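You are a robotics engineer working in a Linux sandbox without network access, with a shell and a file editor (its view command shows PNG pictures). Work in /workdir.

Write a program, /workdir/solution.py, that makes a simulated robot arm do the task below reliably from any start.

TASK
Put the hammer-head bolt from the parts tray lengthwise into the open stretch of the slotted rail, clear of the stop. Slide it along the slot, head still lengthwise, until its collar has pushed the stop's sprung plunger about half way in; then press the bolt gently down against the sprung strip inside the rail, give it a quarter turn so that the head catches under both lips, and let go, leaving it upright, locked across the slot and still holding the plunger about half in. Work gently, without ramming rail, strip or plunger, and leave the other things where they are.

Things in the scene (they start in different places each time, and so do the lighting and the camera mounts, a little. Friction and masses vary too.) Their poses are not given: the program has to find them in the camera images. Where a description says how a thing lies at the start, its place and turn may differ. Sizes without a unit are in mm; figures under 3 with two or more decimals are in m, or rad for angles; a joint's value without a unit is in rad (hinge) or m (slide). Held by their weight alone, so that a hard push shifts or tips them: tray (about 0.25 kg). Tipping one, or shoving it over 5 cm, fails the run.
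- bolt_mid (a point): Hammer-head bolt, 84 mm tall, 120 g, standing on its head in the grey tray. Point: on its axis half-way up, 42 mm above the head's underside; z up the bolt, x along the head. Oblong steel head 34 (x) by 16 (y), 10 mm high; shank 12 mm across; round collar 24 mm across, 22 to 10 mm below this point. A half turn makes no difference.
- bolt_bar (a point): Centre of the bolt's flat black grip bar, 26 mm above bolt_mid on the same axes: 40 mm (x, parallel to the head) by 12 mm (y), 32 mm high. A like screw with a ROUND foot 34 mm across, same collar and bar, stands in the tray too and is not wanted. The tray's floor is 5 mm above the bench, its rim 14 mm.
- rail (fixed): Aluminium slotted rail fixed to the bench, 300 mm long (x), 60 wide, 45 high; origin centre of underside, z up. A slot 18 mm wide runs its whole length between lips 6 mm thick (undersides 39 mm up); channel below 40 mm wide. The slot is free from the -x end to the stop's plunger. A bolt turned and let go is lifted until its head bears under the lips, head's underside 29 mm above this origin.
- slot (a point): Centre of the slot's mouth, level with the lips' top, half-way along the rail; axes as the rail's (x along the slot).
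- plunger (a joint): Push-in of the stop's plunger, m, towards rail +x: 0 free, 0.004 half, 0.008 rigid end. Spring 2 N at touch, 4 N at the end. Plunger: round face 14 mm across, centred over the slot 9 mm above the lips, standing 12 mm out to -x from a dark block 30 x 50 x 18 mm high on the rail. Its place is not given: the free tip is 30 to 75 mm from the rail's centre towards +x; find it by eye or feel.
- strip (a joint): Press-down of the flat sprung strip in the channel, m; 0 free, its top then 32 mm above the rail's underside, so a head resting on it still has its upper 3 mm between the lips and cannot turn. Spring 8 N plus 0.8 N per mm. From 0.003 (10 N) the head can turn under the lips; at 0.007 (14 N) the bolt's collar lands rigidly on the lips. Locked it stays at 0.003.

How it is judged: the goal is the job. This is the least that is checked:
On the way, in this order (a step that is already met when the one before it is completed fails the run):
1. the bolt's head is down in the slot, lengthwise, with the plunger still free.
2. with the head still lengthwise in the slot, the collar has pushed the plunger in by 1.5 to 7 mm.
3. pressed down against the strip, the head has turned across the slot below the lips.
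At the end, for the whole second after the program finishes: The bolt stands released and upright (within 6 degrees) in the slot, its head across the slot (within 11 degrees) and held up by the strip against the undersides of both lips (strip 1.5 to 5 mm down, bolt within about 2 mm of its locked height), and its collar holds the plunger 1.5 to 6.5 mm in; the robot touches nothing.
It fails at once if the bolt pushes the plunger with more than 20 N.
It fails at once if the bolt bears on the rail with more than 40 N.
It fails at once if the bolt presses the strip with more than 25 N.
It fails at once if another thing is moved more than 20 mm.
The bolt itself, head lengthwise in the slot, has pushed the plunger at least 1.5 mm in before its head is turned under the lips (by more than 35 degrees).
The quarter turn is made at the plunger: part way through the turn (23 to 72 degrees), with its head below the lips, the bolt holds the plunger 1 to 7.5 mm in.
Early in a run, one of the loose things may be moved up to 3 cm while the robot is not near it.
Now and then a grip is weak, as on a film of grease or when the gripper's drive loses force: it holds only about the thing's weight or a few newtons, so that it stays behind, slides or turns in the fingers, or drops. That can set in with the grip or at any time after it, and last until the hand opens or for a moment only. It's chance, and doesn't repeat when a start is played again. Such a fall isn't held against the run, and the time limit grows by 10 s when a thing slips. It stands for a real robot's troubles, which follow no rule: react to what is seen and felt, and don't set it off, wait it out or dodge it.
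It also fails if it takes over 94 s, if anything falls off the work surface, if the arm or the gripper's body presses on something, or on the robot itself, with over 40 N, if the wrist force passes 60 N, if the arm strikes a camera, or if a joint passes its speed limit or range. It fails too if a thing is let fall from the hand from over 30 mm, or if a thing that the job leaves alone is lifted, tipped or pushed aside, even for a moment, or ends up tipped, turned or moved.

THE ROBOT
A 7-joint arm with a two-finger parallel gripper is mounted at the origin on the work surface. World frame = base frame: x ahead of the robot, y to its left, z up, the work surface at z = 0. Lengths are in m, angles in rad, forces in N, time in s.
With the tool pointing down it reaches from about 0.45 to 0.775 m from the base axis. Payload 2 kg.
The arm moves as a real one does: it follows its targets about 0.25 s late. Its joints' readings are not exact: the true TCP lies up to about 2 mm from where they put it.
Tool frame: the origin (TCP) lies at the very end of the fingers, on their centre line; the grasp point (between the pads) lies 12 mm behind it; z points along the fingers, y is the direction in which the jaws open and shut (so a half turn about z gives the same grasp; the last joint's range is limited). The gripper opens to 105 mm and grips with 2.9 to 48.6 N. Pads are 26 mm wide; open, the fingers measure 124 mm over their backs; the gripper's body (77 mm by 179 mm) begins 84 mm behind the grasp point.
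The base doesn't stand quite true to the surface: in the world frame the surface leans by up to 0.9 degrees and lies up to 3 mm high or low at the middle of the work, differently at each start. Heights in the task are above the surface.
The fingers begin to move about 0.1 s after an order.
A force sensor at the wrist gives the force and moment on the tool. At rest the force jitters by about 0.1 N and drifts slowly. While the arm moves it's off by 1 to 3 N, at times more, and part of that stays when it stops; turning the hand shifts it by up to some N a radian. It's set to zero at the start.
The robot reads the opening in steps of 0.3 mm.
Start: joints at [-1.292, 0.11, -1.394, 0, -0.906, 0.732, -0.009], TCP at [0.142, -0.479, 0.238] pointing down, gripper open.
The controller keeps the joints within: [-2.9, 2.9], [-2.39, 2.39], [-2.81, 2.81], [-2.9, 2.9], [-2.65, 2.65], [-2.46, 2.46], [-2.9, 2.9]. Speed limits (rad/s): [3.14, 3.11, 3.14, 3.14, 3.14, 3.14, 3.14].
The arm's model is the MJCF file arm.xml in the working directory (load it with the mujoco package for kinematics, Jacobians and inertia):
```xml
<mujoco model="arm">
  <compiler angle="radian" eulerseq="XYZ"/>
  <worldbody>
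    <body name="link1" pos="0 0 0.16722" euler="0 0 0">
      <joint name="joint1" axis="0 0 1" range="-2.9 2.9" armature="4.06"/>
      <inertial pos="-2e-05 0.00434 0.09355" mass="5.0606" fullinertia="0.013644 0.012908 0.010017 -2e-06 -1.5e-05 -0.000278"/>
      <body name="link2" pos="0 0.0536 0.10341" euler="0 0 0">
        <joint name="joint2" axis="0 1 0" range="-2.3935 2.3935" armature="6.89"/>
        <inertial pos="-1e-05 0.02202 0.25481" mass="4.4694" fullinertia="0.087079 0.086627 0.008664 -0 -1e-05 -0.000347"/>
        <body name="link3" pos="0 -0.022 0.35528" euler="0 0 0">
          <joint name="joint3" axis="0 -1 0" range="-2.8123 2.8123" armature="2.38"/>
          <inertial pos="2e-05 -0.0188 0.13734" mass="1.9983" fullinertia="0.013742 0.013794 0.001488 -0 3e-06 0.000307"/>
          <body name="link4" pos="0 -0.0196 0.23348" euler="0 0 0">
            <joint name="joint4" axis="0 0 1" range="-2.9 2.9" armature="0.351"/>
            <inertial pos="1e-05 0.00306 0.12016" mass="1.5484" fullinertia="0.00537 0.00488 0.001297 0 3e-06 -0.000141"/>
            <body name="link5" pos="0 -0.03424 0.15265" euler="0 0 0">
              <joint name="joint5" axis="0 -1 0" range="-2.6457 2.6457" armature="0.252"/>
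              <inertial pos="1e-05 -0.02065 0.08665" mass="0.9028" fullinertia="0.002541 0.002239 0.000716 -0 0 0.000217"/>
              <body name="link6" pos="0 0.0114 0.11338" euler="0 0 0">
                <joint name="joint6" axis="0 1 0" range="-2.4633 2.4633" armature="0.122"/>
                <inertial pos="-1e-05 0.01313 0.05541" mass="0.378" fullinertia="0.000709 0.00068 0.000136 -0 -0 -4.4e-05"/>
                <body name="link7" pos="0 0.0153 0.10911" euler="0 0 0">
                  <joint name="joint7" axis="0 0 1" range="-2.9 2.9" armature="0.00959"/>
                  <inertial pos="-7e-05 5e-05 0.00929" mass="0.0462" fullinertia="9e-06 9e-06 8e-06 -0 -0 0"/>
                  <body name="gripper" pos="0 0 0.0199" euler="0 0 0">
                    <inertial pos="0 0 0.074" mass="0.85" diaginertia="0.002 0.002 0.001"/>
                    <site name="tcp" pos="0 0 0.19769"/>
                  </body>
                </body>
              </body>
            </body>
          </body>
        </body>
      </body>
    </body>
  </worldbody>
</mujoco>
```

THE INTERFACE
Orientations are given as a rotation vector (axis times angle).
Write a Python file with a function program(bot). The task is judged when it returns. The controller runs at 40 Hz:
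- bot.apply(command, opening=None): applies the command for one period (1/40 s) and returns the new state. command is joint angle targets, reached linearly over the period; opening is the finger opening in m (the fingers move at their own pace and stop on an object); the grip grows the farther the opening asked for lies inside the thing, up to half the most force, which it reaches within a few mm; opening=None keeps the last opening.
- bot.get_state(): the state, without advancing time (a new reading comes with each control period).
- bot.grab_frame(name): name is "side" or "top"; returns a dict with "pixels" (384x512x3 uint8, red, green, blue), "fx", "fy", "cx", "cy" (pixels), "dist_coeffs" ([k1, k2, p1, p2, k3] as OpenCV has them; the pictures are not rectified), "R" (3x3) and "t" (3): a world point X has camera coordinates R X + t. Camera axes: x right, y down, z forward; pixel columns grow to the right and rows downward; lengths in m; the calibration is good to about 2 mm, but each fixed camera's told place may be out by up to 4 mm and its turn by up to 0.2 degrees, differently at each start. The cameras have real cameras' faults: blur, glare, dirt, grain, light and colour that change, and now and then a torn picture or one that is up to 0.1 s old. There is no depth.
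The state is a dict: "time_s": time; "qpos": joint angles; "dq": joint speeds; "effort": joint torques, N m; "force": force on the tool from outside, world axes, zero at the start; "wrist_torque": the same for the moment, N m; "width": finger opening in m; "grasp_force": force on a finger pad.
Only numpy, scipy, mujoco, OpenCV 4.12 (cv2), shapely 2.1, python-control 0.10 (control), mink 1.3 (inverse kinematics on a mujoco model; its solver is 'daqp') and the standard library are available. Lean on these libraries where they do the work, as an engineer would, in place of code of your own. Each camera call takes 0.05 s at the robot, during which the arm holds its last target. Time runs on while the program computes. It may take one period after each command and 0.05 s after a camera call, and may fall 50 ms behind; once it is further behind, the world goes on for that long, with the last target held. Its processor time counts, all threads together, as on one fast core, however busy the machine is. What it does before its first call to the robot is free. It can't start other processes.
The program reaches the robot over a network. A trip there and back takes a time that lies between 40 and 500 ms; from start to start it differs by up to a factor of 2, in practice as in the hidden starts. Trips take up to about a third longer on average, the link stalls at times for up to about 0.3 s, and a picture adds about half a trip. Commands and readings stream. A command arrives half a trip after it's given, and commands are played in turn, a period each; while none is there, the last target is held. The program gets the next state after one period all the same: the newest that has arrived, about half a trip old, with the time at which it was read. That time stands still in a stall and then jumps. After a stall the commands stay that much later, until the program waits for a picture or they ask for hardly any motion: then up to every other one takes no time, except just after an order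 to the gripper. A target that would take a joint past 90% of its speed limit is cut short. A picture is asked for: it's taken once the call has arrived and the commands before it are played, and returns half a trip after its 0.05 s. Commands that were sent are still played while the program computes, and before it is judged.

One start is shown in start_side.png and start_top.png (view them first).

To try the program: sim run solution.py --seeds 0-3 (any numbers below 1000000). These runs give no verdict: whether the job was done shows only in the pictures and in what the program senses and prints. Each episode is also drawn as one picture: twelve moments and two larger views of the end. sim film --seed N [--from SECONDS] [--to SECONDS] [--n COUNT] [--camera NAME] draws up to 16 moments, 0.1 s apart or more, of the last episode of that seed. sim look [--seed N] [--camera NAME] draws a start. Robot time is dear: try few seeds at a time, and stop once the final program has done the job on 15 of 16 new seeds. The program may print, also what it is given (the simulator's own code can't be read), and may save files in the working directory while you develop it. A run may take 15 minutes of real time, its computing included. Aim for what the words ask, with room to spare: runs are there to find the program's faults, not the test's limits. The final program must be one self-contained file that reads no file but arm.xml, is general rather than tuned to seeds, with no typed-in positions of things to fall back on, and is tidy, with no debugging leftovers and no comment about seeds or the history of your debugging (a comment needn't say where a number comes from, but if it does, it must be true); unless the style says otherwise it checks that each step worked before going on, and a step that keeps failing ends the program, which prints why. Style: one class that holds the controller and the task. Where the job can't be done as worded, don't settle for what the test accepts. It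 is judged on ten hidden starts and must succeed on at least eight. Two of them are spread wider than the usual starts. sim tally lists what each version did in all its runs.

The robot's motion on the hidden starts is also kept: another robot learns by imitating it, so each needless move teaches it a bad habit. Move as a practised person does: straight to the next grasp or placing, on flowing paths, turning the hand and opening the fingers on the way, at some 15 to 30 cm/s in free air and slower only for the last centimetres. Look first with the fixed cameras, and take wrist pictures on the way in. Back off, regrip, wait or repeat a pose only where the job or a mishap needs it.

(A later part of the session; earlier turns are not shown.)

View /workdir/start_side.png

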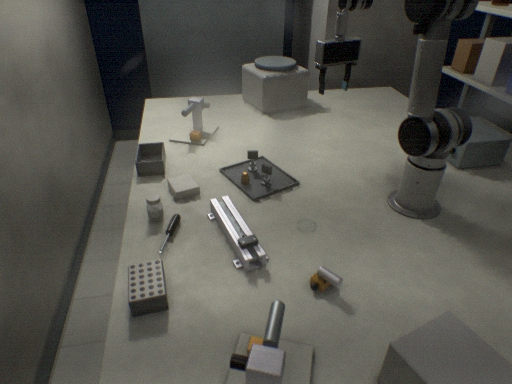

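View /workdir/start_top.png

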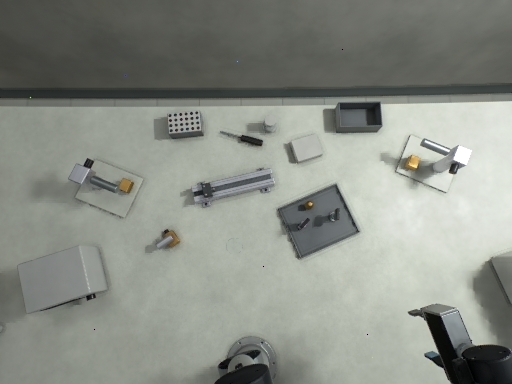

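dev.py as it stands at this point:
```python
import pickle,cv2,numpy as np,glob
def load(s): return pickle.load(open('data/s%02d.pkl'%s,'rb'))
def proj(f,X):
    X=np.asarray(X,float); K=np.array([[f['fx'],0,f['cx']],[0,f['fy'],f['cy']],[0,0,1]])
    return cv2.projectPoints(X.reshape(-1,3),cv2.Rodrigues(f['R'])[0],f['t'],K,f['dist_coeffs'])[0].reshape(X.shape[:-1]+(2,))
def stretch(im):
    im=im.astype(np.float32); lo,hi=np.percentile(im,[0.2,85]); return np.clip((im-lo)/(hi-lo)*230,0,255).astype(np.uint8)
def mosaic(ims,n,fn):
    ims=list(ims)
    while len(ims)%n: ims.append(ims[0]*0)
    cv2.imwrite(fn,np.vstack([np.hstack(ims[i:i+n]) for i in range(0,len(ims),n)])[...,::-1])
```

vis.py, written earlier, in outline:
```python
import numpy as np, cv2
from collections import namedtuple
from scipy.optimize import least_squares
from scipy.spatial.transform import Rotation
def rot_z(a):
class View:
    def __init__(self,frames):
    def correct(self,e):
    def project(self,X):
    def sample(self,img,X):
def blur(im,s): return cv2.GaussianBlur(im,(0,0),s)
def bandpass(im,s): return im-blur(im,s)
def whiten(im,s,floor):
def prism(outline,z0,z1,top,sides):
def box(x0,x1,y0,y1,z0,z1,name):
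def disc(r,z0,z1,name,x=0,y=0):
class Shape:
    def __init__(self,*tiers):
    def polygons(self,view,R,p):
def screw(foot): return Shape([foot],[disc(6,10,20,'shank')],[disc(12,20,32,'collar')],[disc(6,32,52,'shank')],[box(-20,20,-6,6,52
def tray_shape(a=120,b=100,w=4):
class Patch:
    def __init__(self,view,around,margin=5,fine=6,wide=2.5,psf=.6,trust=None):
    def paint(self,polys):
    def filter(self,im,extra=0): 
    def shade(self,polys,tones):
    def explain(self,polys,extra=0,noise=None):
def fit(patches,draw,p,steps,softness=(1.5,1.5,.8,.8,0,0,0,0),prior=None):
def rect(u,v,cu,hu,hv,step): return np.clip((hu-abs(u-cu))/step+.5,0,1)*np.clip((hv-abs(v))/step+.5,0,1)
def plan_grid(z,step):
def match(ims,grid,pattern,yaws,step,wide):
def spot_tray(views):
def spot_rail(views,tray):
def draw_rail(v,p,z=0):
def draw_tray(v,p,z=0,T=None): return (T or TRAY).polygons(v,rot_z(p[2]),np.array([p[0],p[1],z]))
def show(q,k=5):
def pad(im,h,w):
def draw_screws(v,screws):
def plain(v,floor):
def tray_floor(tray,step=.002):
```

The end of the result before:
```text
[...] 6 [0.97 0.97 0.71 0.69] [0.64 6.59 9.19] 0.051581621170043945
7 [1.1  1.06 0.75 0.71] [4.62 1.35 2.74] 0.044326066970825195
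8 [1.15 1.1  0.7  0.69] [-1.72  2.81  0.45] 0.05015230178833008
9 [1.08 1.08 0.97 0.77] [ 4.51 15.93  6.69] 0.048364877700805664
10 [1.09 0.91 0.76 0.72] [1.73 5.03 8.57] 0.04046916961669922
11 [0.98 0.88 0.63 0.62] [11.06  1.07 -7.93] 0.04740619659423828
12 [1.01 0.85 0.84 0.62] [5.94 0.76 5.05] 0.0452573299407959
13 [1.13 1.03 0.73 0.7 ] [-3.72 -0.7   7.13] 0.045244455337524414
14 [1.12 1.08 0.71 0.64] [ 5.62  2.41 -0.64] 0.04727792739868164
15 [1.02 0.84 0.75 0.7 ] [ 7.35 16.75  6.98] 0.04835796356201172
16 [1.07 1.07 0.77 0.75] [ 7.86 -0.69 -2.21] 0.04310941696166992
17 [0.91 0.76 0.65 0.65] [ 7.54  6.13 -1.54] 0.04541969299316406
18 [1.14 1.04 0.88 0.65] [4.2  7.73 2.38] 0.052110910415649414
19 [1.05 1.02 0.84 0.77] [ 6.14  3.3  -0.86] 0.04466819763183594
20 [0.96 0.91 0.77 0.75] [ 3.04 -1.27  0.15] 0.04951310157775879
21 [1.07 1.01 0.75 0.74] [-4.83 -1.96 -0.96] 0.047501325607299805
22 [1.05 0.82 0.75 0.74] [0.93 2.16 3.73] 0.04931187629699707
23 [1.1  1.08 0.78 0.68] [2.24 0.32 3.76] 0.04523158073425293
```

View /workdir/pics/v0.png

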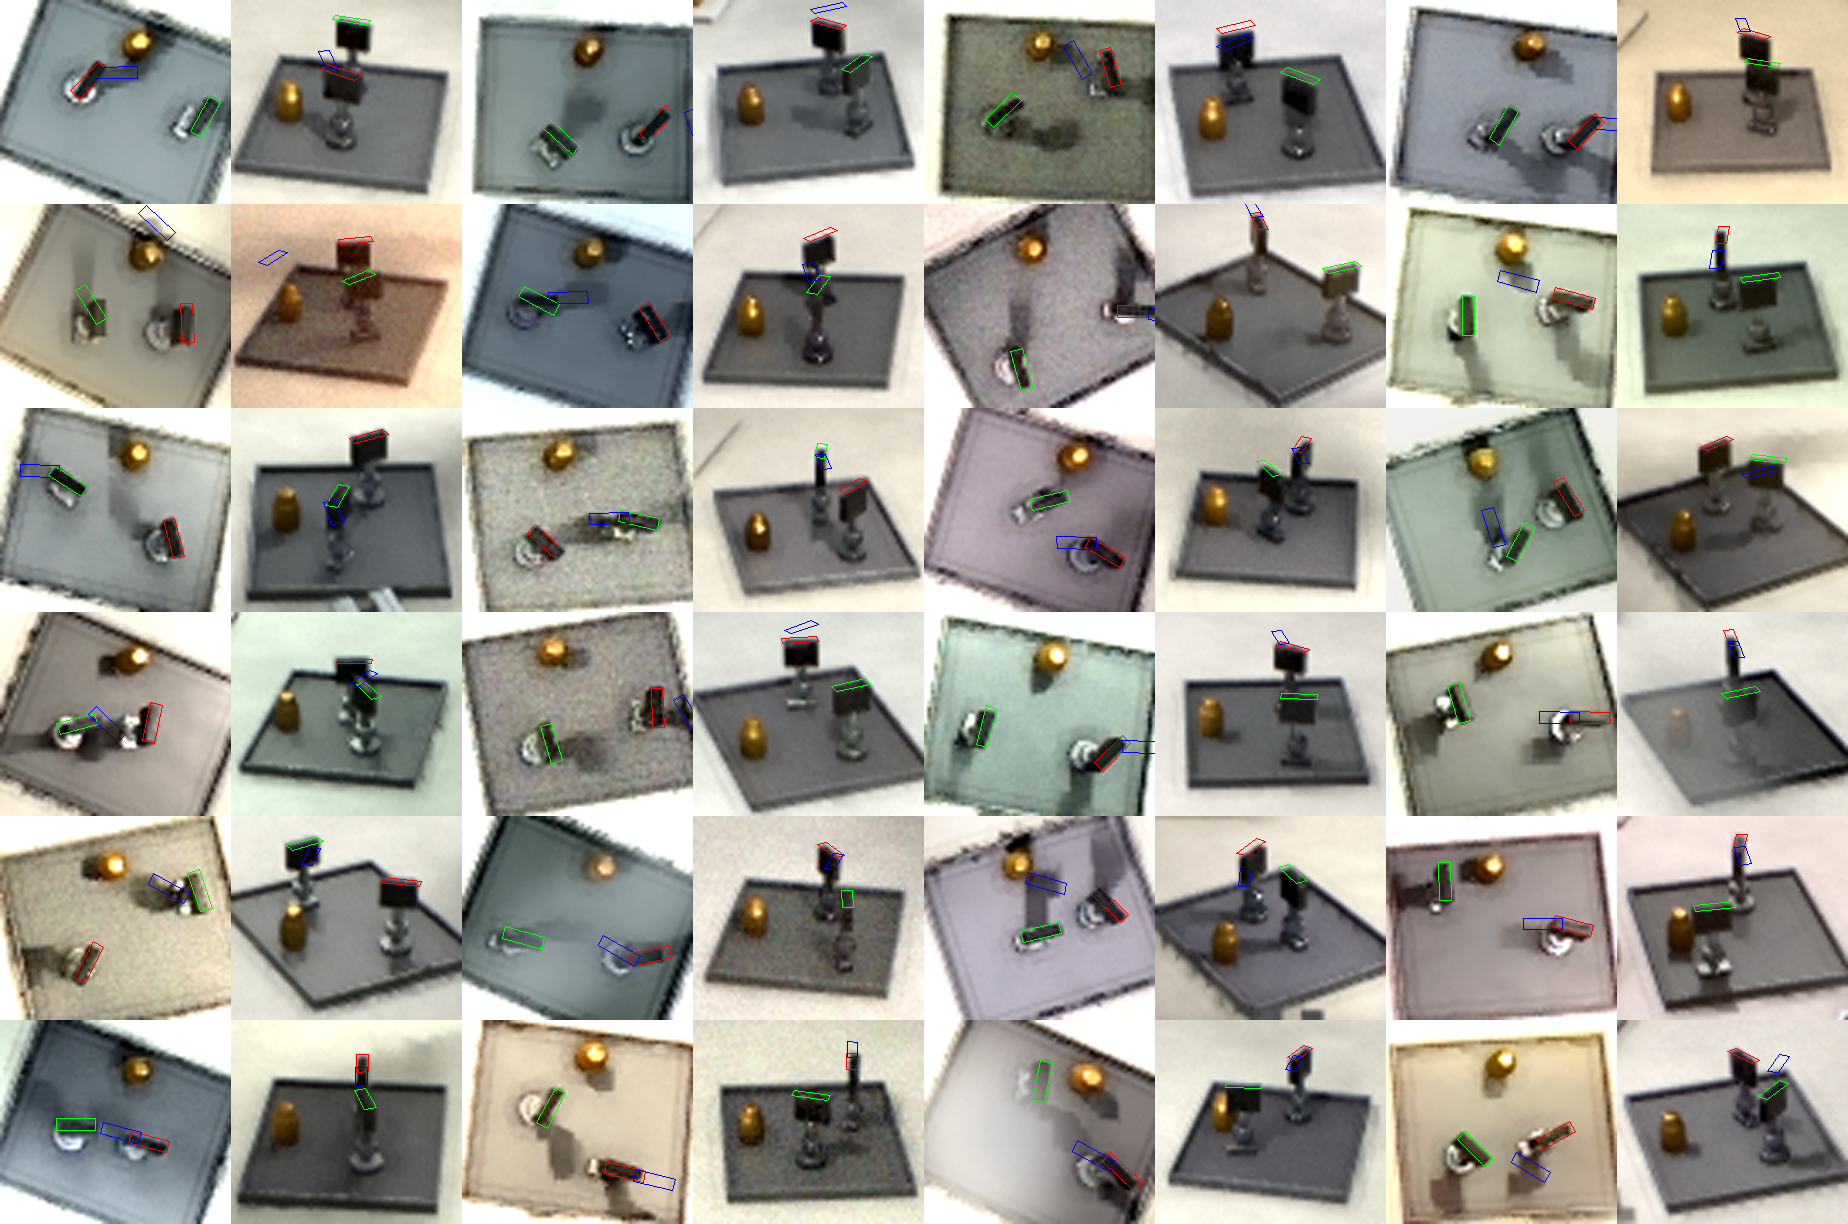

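```bash
cd /workdir; cat > t4.py <<'E'
from dev import *; from vis import *; import time,sys
np.set_printoptions(suppress=True,linewidth=200,precision=1)
ims=[];out=pickle.load(open('scr.pkl','rb'));res={}
truth='RLRLLRRLLRLLRRLLRLLLRRLR' # side of the tray in the top view
for s in range(24):
    fr=load(s); V=[View(fr[0::2]),View(fr[1::2])]; T,c=out[s]
    t=time.time()
    a,b=sorted([c[0][1],c[1][1]],key=lambda p:-p[1])
    tp={id(v):draw_tray(v,tr) for v,tr in zip(V,T)}
    def mk(shapes):
        def draw(v,p):
            o=np.r_[p[6:8],0,0]*(v is V[1])
            return tp[id(v)]+draw_screws(v,[(shapes[0],np.r_[p[0:2],.005,p[2]]+o),(shapes[1],np.r_[p[3:5],.005,p[5]]+o)])
        return draw
    p0=np.r_[a[[0,1,3]],b[[0,1,3]],(T[1]-T[0])[:2]]
    P=[Patch(v,draw_screws(v,[(DECOY,a),(DECOY,b)]),margin=5,fine=6,wide=3,trust=plain(v,tray_floor(T[0]))) for v in V]
    r=[];noise=[None,None]
    for sh in ((BOLT,DECOY),(DECOY,BOLT)):
        p,C=fit(P,mk(sh),p0,[.001,.001,.06]*2+[.001]*2,(1,1,.6,.6,0,0,0,0))
        cost=[q.explain(mk(sh)(q.view,p),0,n) for q,n in zip(P,noise)]; noise=[q.noise for q in P]
        r.append((cost,p,[show(q,4) for q in P],np.sqrt(np.diag(C))))
    d=np.array(r[1][0])-r[0][0]; k=int(d.sum()<0)
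    print(s,truth[s],'LR'[k],'' if truth[s]=='LR'[k] else 'XXX',d,np.array(r[k][0]),np.array(noise),(r[0][1]-r[1][1])*1e3,r[k][1][6:]*1e3,round(time.time()-t,2))
    ims+=[pad(r[k][2][0],170,600),pad(r[k][2][1],170,360)]; res[s]=r[k][1][3*k:3*k+3]
cv2.imwrite('pics/v0.png',np.vstack([np.hstack(ims[i:i+4]) for i in range(0,48,4)]))
E
export OMP_NUM_THREADS=1 OPENBLAS_NUM_THREADS=1; python t4.py
```

View /workdir/pics/v0.png

```text
0 R R  [-133.3 -156. ] [3786.5 2166.7] [3.4 2.9] [ -0.8  -1.7 -20.4  -1.1  -0.8   1.8   0.8   0.7] [-2.8  0.9] 0.6
1 L L  [100.1  99. ] [2029.5 2673.1] [4.1 4. ] [-0.3  0.4  4.8 -0.2 -0.4 -7.2 -0.1 -1. ] [ 3.  -2.9] 0.61
2 R R  [-51.9 -72.9] [2095.7 3728.1] [5.1 2.3] [ -0.1   0.9 -92.4  -1.2  -0.5 -13.5   0.8  -1.3] [ 5.8 11.4] 0.66
3 L L  [159.2 146.4] [2246.6 1762. ] [3.4 2.8] [ 0.2  0.2  5.   0.2  0.2 -1.8 -0.3 -0.7] [-2. 11.] 0.52
4 L L  [164.8  52.5] [2249.7  699.1] [4.1 4.8] [  0.2  -0.  -18.1   0.    0.1  11.1   0.1   0.5] [ 7.4 -1.1] 0.6
5 R R  [  32. -266.] [2463.5 1724.7] [3.6 4.5] [-0.1  0.  -3.  -1.5 -0.7 12.   1.3  0. ] [7.9 6.9] 0.6
6 R R  [-194.2 -106.1] [3095.9 4035.8] [5.8 3.1] [ 0.2  0.3  3.1  0.3  0.8  1.6 -0.1 -0.1] [0.9 2.7] 0.66
7 L L  [169.9 339.6] [2962. 2585.] [3.1 2.9] [ 0.2  0.1 -5.9  0.4  1.1  6.2  0.   1.5] [5.5 4.8] 0.61
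8 L L  [-31.7 220. ] [2951.8 3606.9] [3.1 3.3] [ -0.   -0.   -2.9  -0.3  -0.3 113.2  -0.1  -0.1] [-0.3 -1.5] 0.65
9 R R  [-118.3 -236.6] [1792.  1833.7] [8.4 2.9] [ 0.6 -0.  -2.7  0.5  0.  -2.  -0.6  0.3] [ 2.6 14.8] 0.59
10 L L  [235.4 199.4] [1966.9 1487. ] [3.5 2.4] [  0.2  -1.1   7.6   0.1   0.4 -10.2  -0.3   0.2] [ 2.6 11.6] 0.57
11 L L  [188.4  15.5] [2252.1 1429. ] [5.4 5.2] [ 1.4 -0.8 11.8  0.6  0.   7.2 -0.3  3. ] [12.   0.8] 0.6
12 R R  [-412.8 -126.7] [2320.9 2048.9] [6.8 3.8] [-0.2  0.2 10.6 -0.5 -0.5 -4.5  0.2 -1.3] [ 3.5 -6.1] 0.57
13 R R  [-185.9 -298.6] [2011.6 3078. ] [4.4 2.3] [  0.8  -0.8  20.9   0.5   0.3 -27.7  -0.3   1. ] [-0.8 -4.1] 0.61
14 L L  [274.1 -14.6] [3622.3 2692.8] [2.8 4.1] [  0.   -0.4  15.3   0.3  -0.3 -13.3   0.5   3.4] [ 2.7 -4. ] 0.63
15 L L  [274.2 241.2] [3221.4 2313.3] [5.4 2.2] [  3.8  -7.9 -34.5  -0.4   0.6  -3.5   0.3  -0.7] [ 2.3 18.9] 0.59
16 R R  [-155.   -43.9] [3591.2 5175.4] [5.1 3.8] [  0.2   0.8 -13.4   0.1  -0.8 -11.7  -0.4  -0.6] [ 5.4 -8.8] 0.65
17 L L  [129.4 108.2] [2509.6 1414.6] [2.4 4.1] [ -3.    1.7 -29.   -2.2   1.1  -2.7   1.6  -3.2] [5.3 1.8] 0.59
18 L L  [95.7 95.3] [2030.1 2118.7] [8.2 5.4] [ -0.4   0.6 -18.1  -0.4   0.1   1.6   0.6   0.5] [3.9 4.5] 0.59
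19 L L  [126.4 252.9] [4374.2 2881.2] [3.2 4.5] [  0.2   0.4 -15.5   0.1  -0.3 -15.6  -0.1   1.3] [ 2.8 -1.9] 0.67
20 R R  [-209.2 -237.8] [1267.3  937. ] [3.6 3.8] [-0.9 -1.3 78.4 -0.1 -0.  -3.3  0.2  0.3] [ 3.6 -0.1] 0.59
21 R R  [-311.5  -64.2] [3115.9 1578.8] [3.5 5.1] [ -0.4   0.9 -12.1   0.3   0.9   3.2   0.1  -0. ] [-5.4 -2.6] 0.6
22 L L  [186.2 191.6] [3943.8 2305.8] [3.  2.2] [ 1.3  0.1 83.2 -0.3 -1.3  2.7  0.1  0.6] [1.6 2.4] 0.59
23 R R  [-372.1 -204.9] [3463.3 2557.3] [3.5 3.3] [-1.6 -0.7 14.8 -1.1  0.4 -2.5  1.3  0.7] [ 1.2 -0.4] 0.53
```

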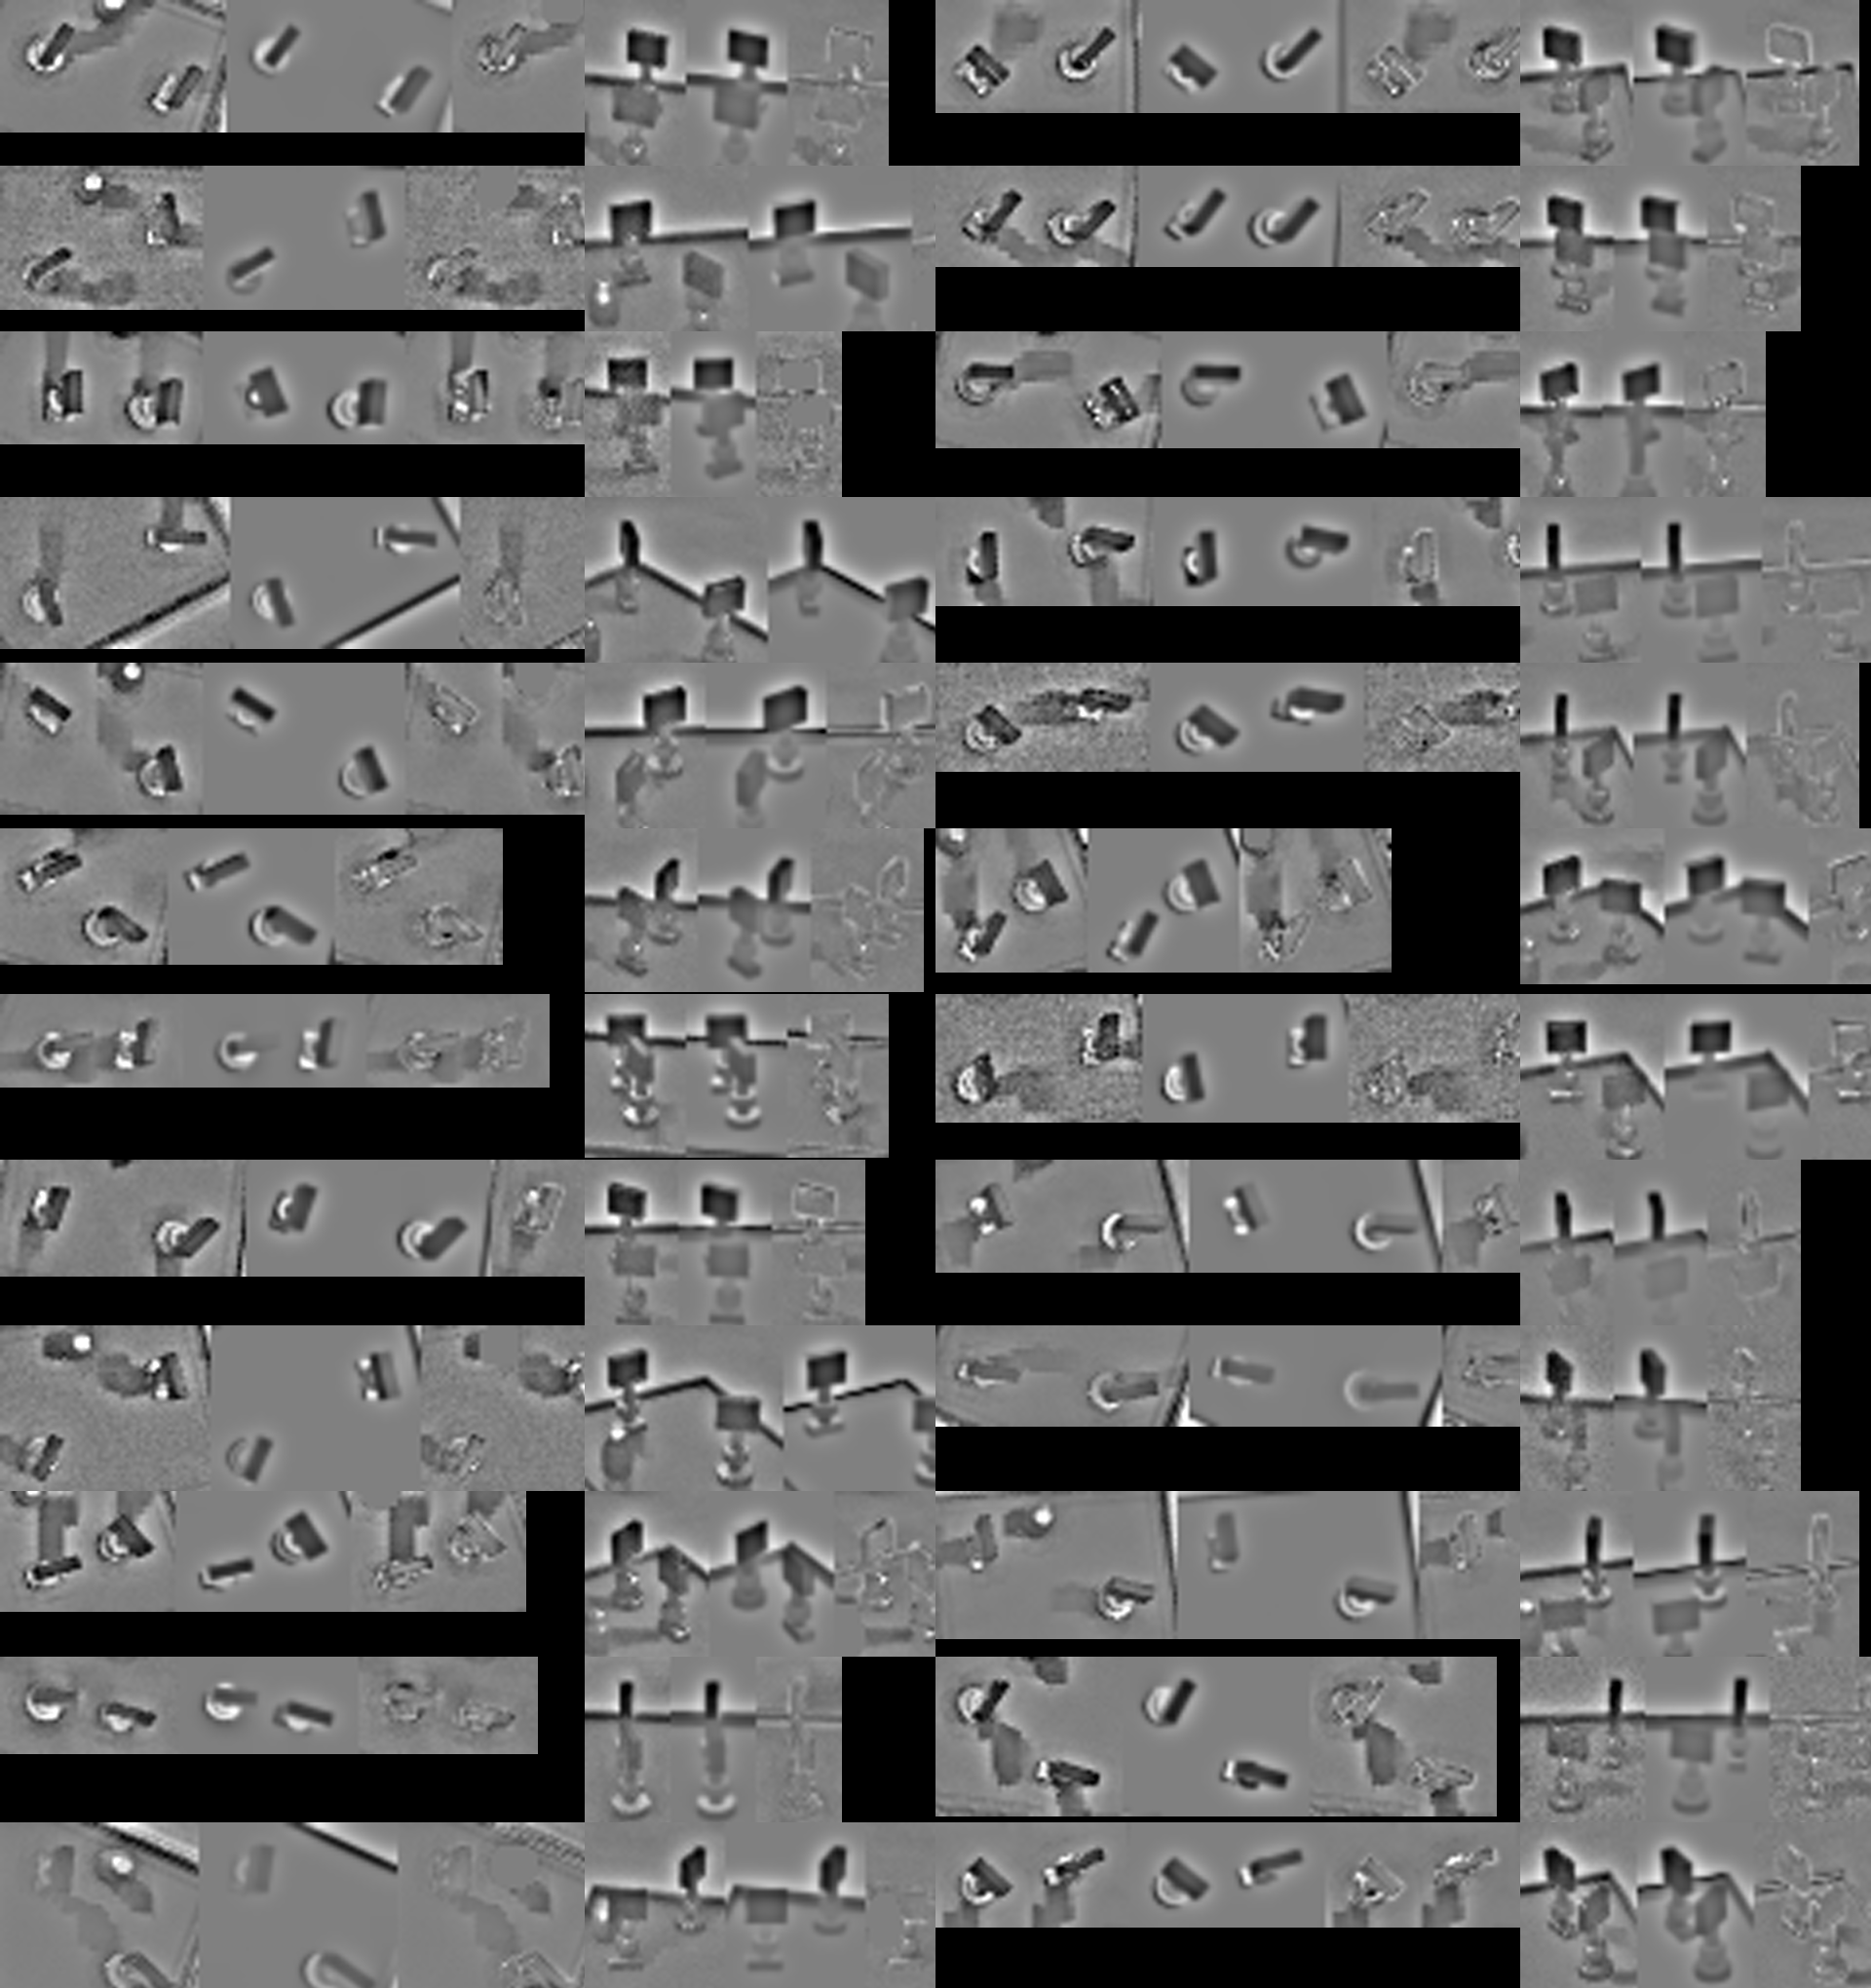

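```bash
cd /workdir; cat vis.py > ex.py; cat >> ex.py <<'E'
import mujoco, mink, pickle, os, time
def down(yaw): return rot_z(yaw)@np.diag([1.,-1,-1])
def program(bot):
    m=mujoco.MjModel.from_xml_path('arm.xml'); cfg=mink.Configuration(m); dat=mujoco.MjData(m)
    ft=mink.FrameTask('tcp','site',1.,.5,lm_damping=1e-6); po=mink.PostureTask(m,cost=[1e-4,1e-4,1e-4,.02,.005,.005,1e-4])
    def fk(q):
        dat.qpos[:]=q; mujoco.mj_kinematics(m,dat); return dat.site_xpos[0].copy(),dat.site_xmat[0].reshape(3,3).copy()
    S=bot.get_state(); cfg.update(S['qpos']); po.set_target(S['qpos'])
    log=[];shots=[]
    p,R=fk(S['qpos']); cur=np.r_[p,np.arctan2(R[1,0],R[0,0])]
    def send(x,op=None):
        nonlocal S,cur
        ft.set_target(mink.SE3.from_rotation_and_translation(mink.SO3.from_matrix(down(x[3])),x[:3]))
        for _ in range(2): cfg.integrate_inplace(mink.solve_ik(cfg,[ft,po],1.,'daqp',1e-8),1.)
        S=bot.apply(cfg.q.copy(),op); cur=np.array(x); log.append(dict(S,cmd=cur,qc=cfg.q.copy(),p=fk(S['qpos'])[0]))
    def move(x,T,op=None):
        a=cur.copy(); n=int(T*40)
        for i in range(1,n+1):
            s=i/n; send(a+(np.array(x)-a)*(10*s**3-15*s**4+6*s**5),op)
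    def hold(T,op=None): move(cur,T,op)
    def look(tag):
        fr=[bot.grab_frame(n) for n in ('top','side')*2]; shots.append((tag,fr,bot.get_state())); return [View(fr[0::2]),View(fr[1::2])]
    V=look('start')
    q=spot_tray(V); T=[]
    for v in V:
        P=Patch(v,draw_tray(v,q[1:]),fine=3,margin=6); T.append(fit([P],draw_tray,q[1:],[.0015,.0015,.01],(2,1.5,1,.5,0))[0])
    c=spot_screws(V,T,2); a,b=c[0][1],c[1][1]
    tp={id(v):draw_tray(v,tr) for v,tr in zip(V,T)}
    def mk(shapes):
        def draw(v,p):
            o=np.r_[p[6:8],0,0]*(v is V[1])
            return tp[id(v)]+draw_screws(v,[(shapes[0],np.r_[p[0:2],.005,p[2]]+o),(shapes[1],np.r_[p[3:5],.005,p[5]]+o)])
        return draw
    p0=np.r_[a[[0,1,3]],b[[0,1,3]],(T[1]-T[0])[:2]]
    P=[Patch(v,draw_screws(v,[(DECOY,a),(DECOY,b)]),margin=5,fine=6,wide=3,trust=plain(v,tray_floor(T[0]))) for v in V]
    r=[];noise=[None,None]
    for sh in ((BOLT,DECOY),(DECOY,BOLT)):
        p,C=fit(P,mk(sh),p0,[.001,.001,.06]*2+[.001]*2,(1,1,.6,.6,0,0,0,0))
        r.append((sum(q.explain(mk(sh)(q.view,p),0,n) for q,n in zip(P,noise)),p)); noise=[q.noise for q in P]
    k=int(r[1][0]<r[0][0]); B=r[k][1][3*k:3*k+3]+[r[k][1][6]/2,0,0]
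    r=spot_rail(V,T[0]); Rl=[fit([Patch(v,draw_rail(v,r[1:]),fine=5,margin=8)],draw_rail,r[1:],[.001,.001,.008,.001])[0] for v in V]
    rl=Rl[0]+[(Rl[1]-Rl[0])[0]/2,0,0,0]; print(B,rl,bot.get_state()['time_s'])
    near=lambda a,ref:ref+(a-ref+np.pi/2)%np.pi-np.pi/2
    y=near(B[2],cur[3]+.5)
    move([B[0],B[1]-.09,.15,y],1.8,.05); hold(.5); look('off')
    move([B[0],B[1],.115,y],.9); hold(.5); look('hover')
    move([B[0],B[1],.061,y],.9); hold(.4); hold(1.,0.); look('grasp')
    move([B[0],B[1],.17,y],1.)
    ax=rot_z(rl[2])[:,0]; e=np.r_[rl[:2],0]+ax*(rl[3]-.04); y=near(rl[2],np.arctan2(e[1],e[0])+y-np.arctan2(B[1],B[0]))
    move([e[0],e[1],.17,y],2.);move([e[0],e[1],.056+.057,y],.8); hold(.6); look('rail'); hold(.5)
    f0=S['force']
    while cur[2]>.056+.026 and S['force'][2]-f0[2]<5: send(cur-[0,0,.006/40,0])
    hold(1.); look('touch'); print(cur,S['force']-f0)
    deep=cur[2]<.056+.038
    move(cur+[0,0,.003 if deep else .012,0],.6); hold(.5); f0=S['force']
    for i in range(int(40*(4.2 if deep else 1.5))):
        send(cur+np.r_[ax*.008/40,0])
        if np.linalg.norm(S['force']-f0)>7: break
    hold(1.); look('end')
    fn='data/ex%d.pkl'%os.getpid(); print(fn); pickle.dump((log,shots,B,rl),open(fn,'wb'))
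E
sim run ex.py --seeds 0-3 | tee ex.log; python - <<'E'
import re,os
for s,f in re.findall(r'seed (\d+):.*?(data/ex\d+.pkl)',open('ex.log').read(),re.S): os.rename(f,'data/e%02d.pkl'%int(s))
E
python -c "import matplotlib; print('mpl')"
```

```text
seed 0: ran (22.54 s, 0.94 s of it while the program computed)
  peaks (forces smoothed over 0.04 s; joint_speed as a share of its limit): {'wrist_N': 12.04, 'joint_speed': 0.3}
  printed:
    [ 0.43894073 -0.30862373  2.51617686] [0.56345164 0.19116767 1.32869032 0.06282281] 1.3917
    [0.56892336 0.21332485 0.10415    4.47028298] [-2.20738298 -0.93522587 12.83334774]
    data/ex6079.pkl
seed 1: ran (24.63 s, 0.98 s of it while the program computed)
  peaks (forces smoothed over 0.04 s; joint_speed as a share of its limit): {'wrist_N': 5.6, 'joint_speed': 0.57}
  printed:
    [ 0.54024657 -0.23522428  0.82515268] [0.65612082 0.15311713 1.79650909 0.0438423 ] 1.5417
    [0.65526091 0.15686198 0.09695    1.79650909] [1.04948784 0.49049479 0.06601903]
    data/ex6080.pkl
seed 2: ran (22.52 s, 1.02 s of it while the program computed)
  peaks (forces smoothed over 0.04 s; joint_speed as a share of its limit): {'wrist_N': 13.5, 'joint_speed': 0.24}
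  printed:
    [ 0.55215916 -0.24795451  0.1999484 ] [0.58827484 0.17011413 1.36194523 0.0426705 ] 1.45
    [0.58882853 0.1727266  0.104      4.50353788] [-2.84937177 -0.72963076 14.51186544]
    data/ex6084.pkl
seed 3: ran (28.78 s, 0.97 s of it while the program computed)
  peaks (forces smoothed over 0.04 s; joint_speed as a share of its limit): {'wrist_N': 9.26, 'joint_speed': 0.37}
  printed:
    [ 0.48745699 -0.3634779   2.50218428] [0.5542243  0.16190065 1.60669473 0.02304282] 1.5583
    [0.55483291 0.14495439 0.08945    4.74828738] [-1.69642375 -0.23237908  8.75828152]
    data/ex6089.pkl
seed 0 drawn, picture: /workdir/pics/film_30_0.png
seed 1 drawn, picture: /workdir/pics/film_30_1.png
seed 2 drawn, picture: /workdir/pics/film_30_2.png
seed 3 drawn, picture: /workdir/pics/film_30_3.png
4 run
mpl
```

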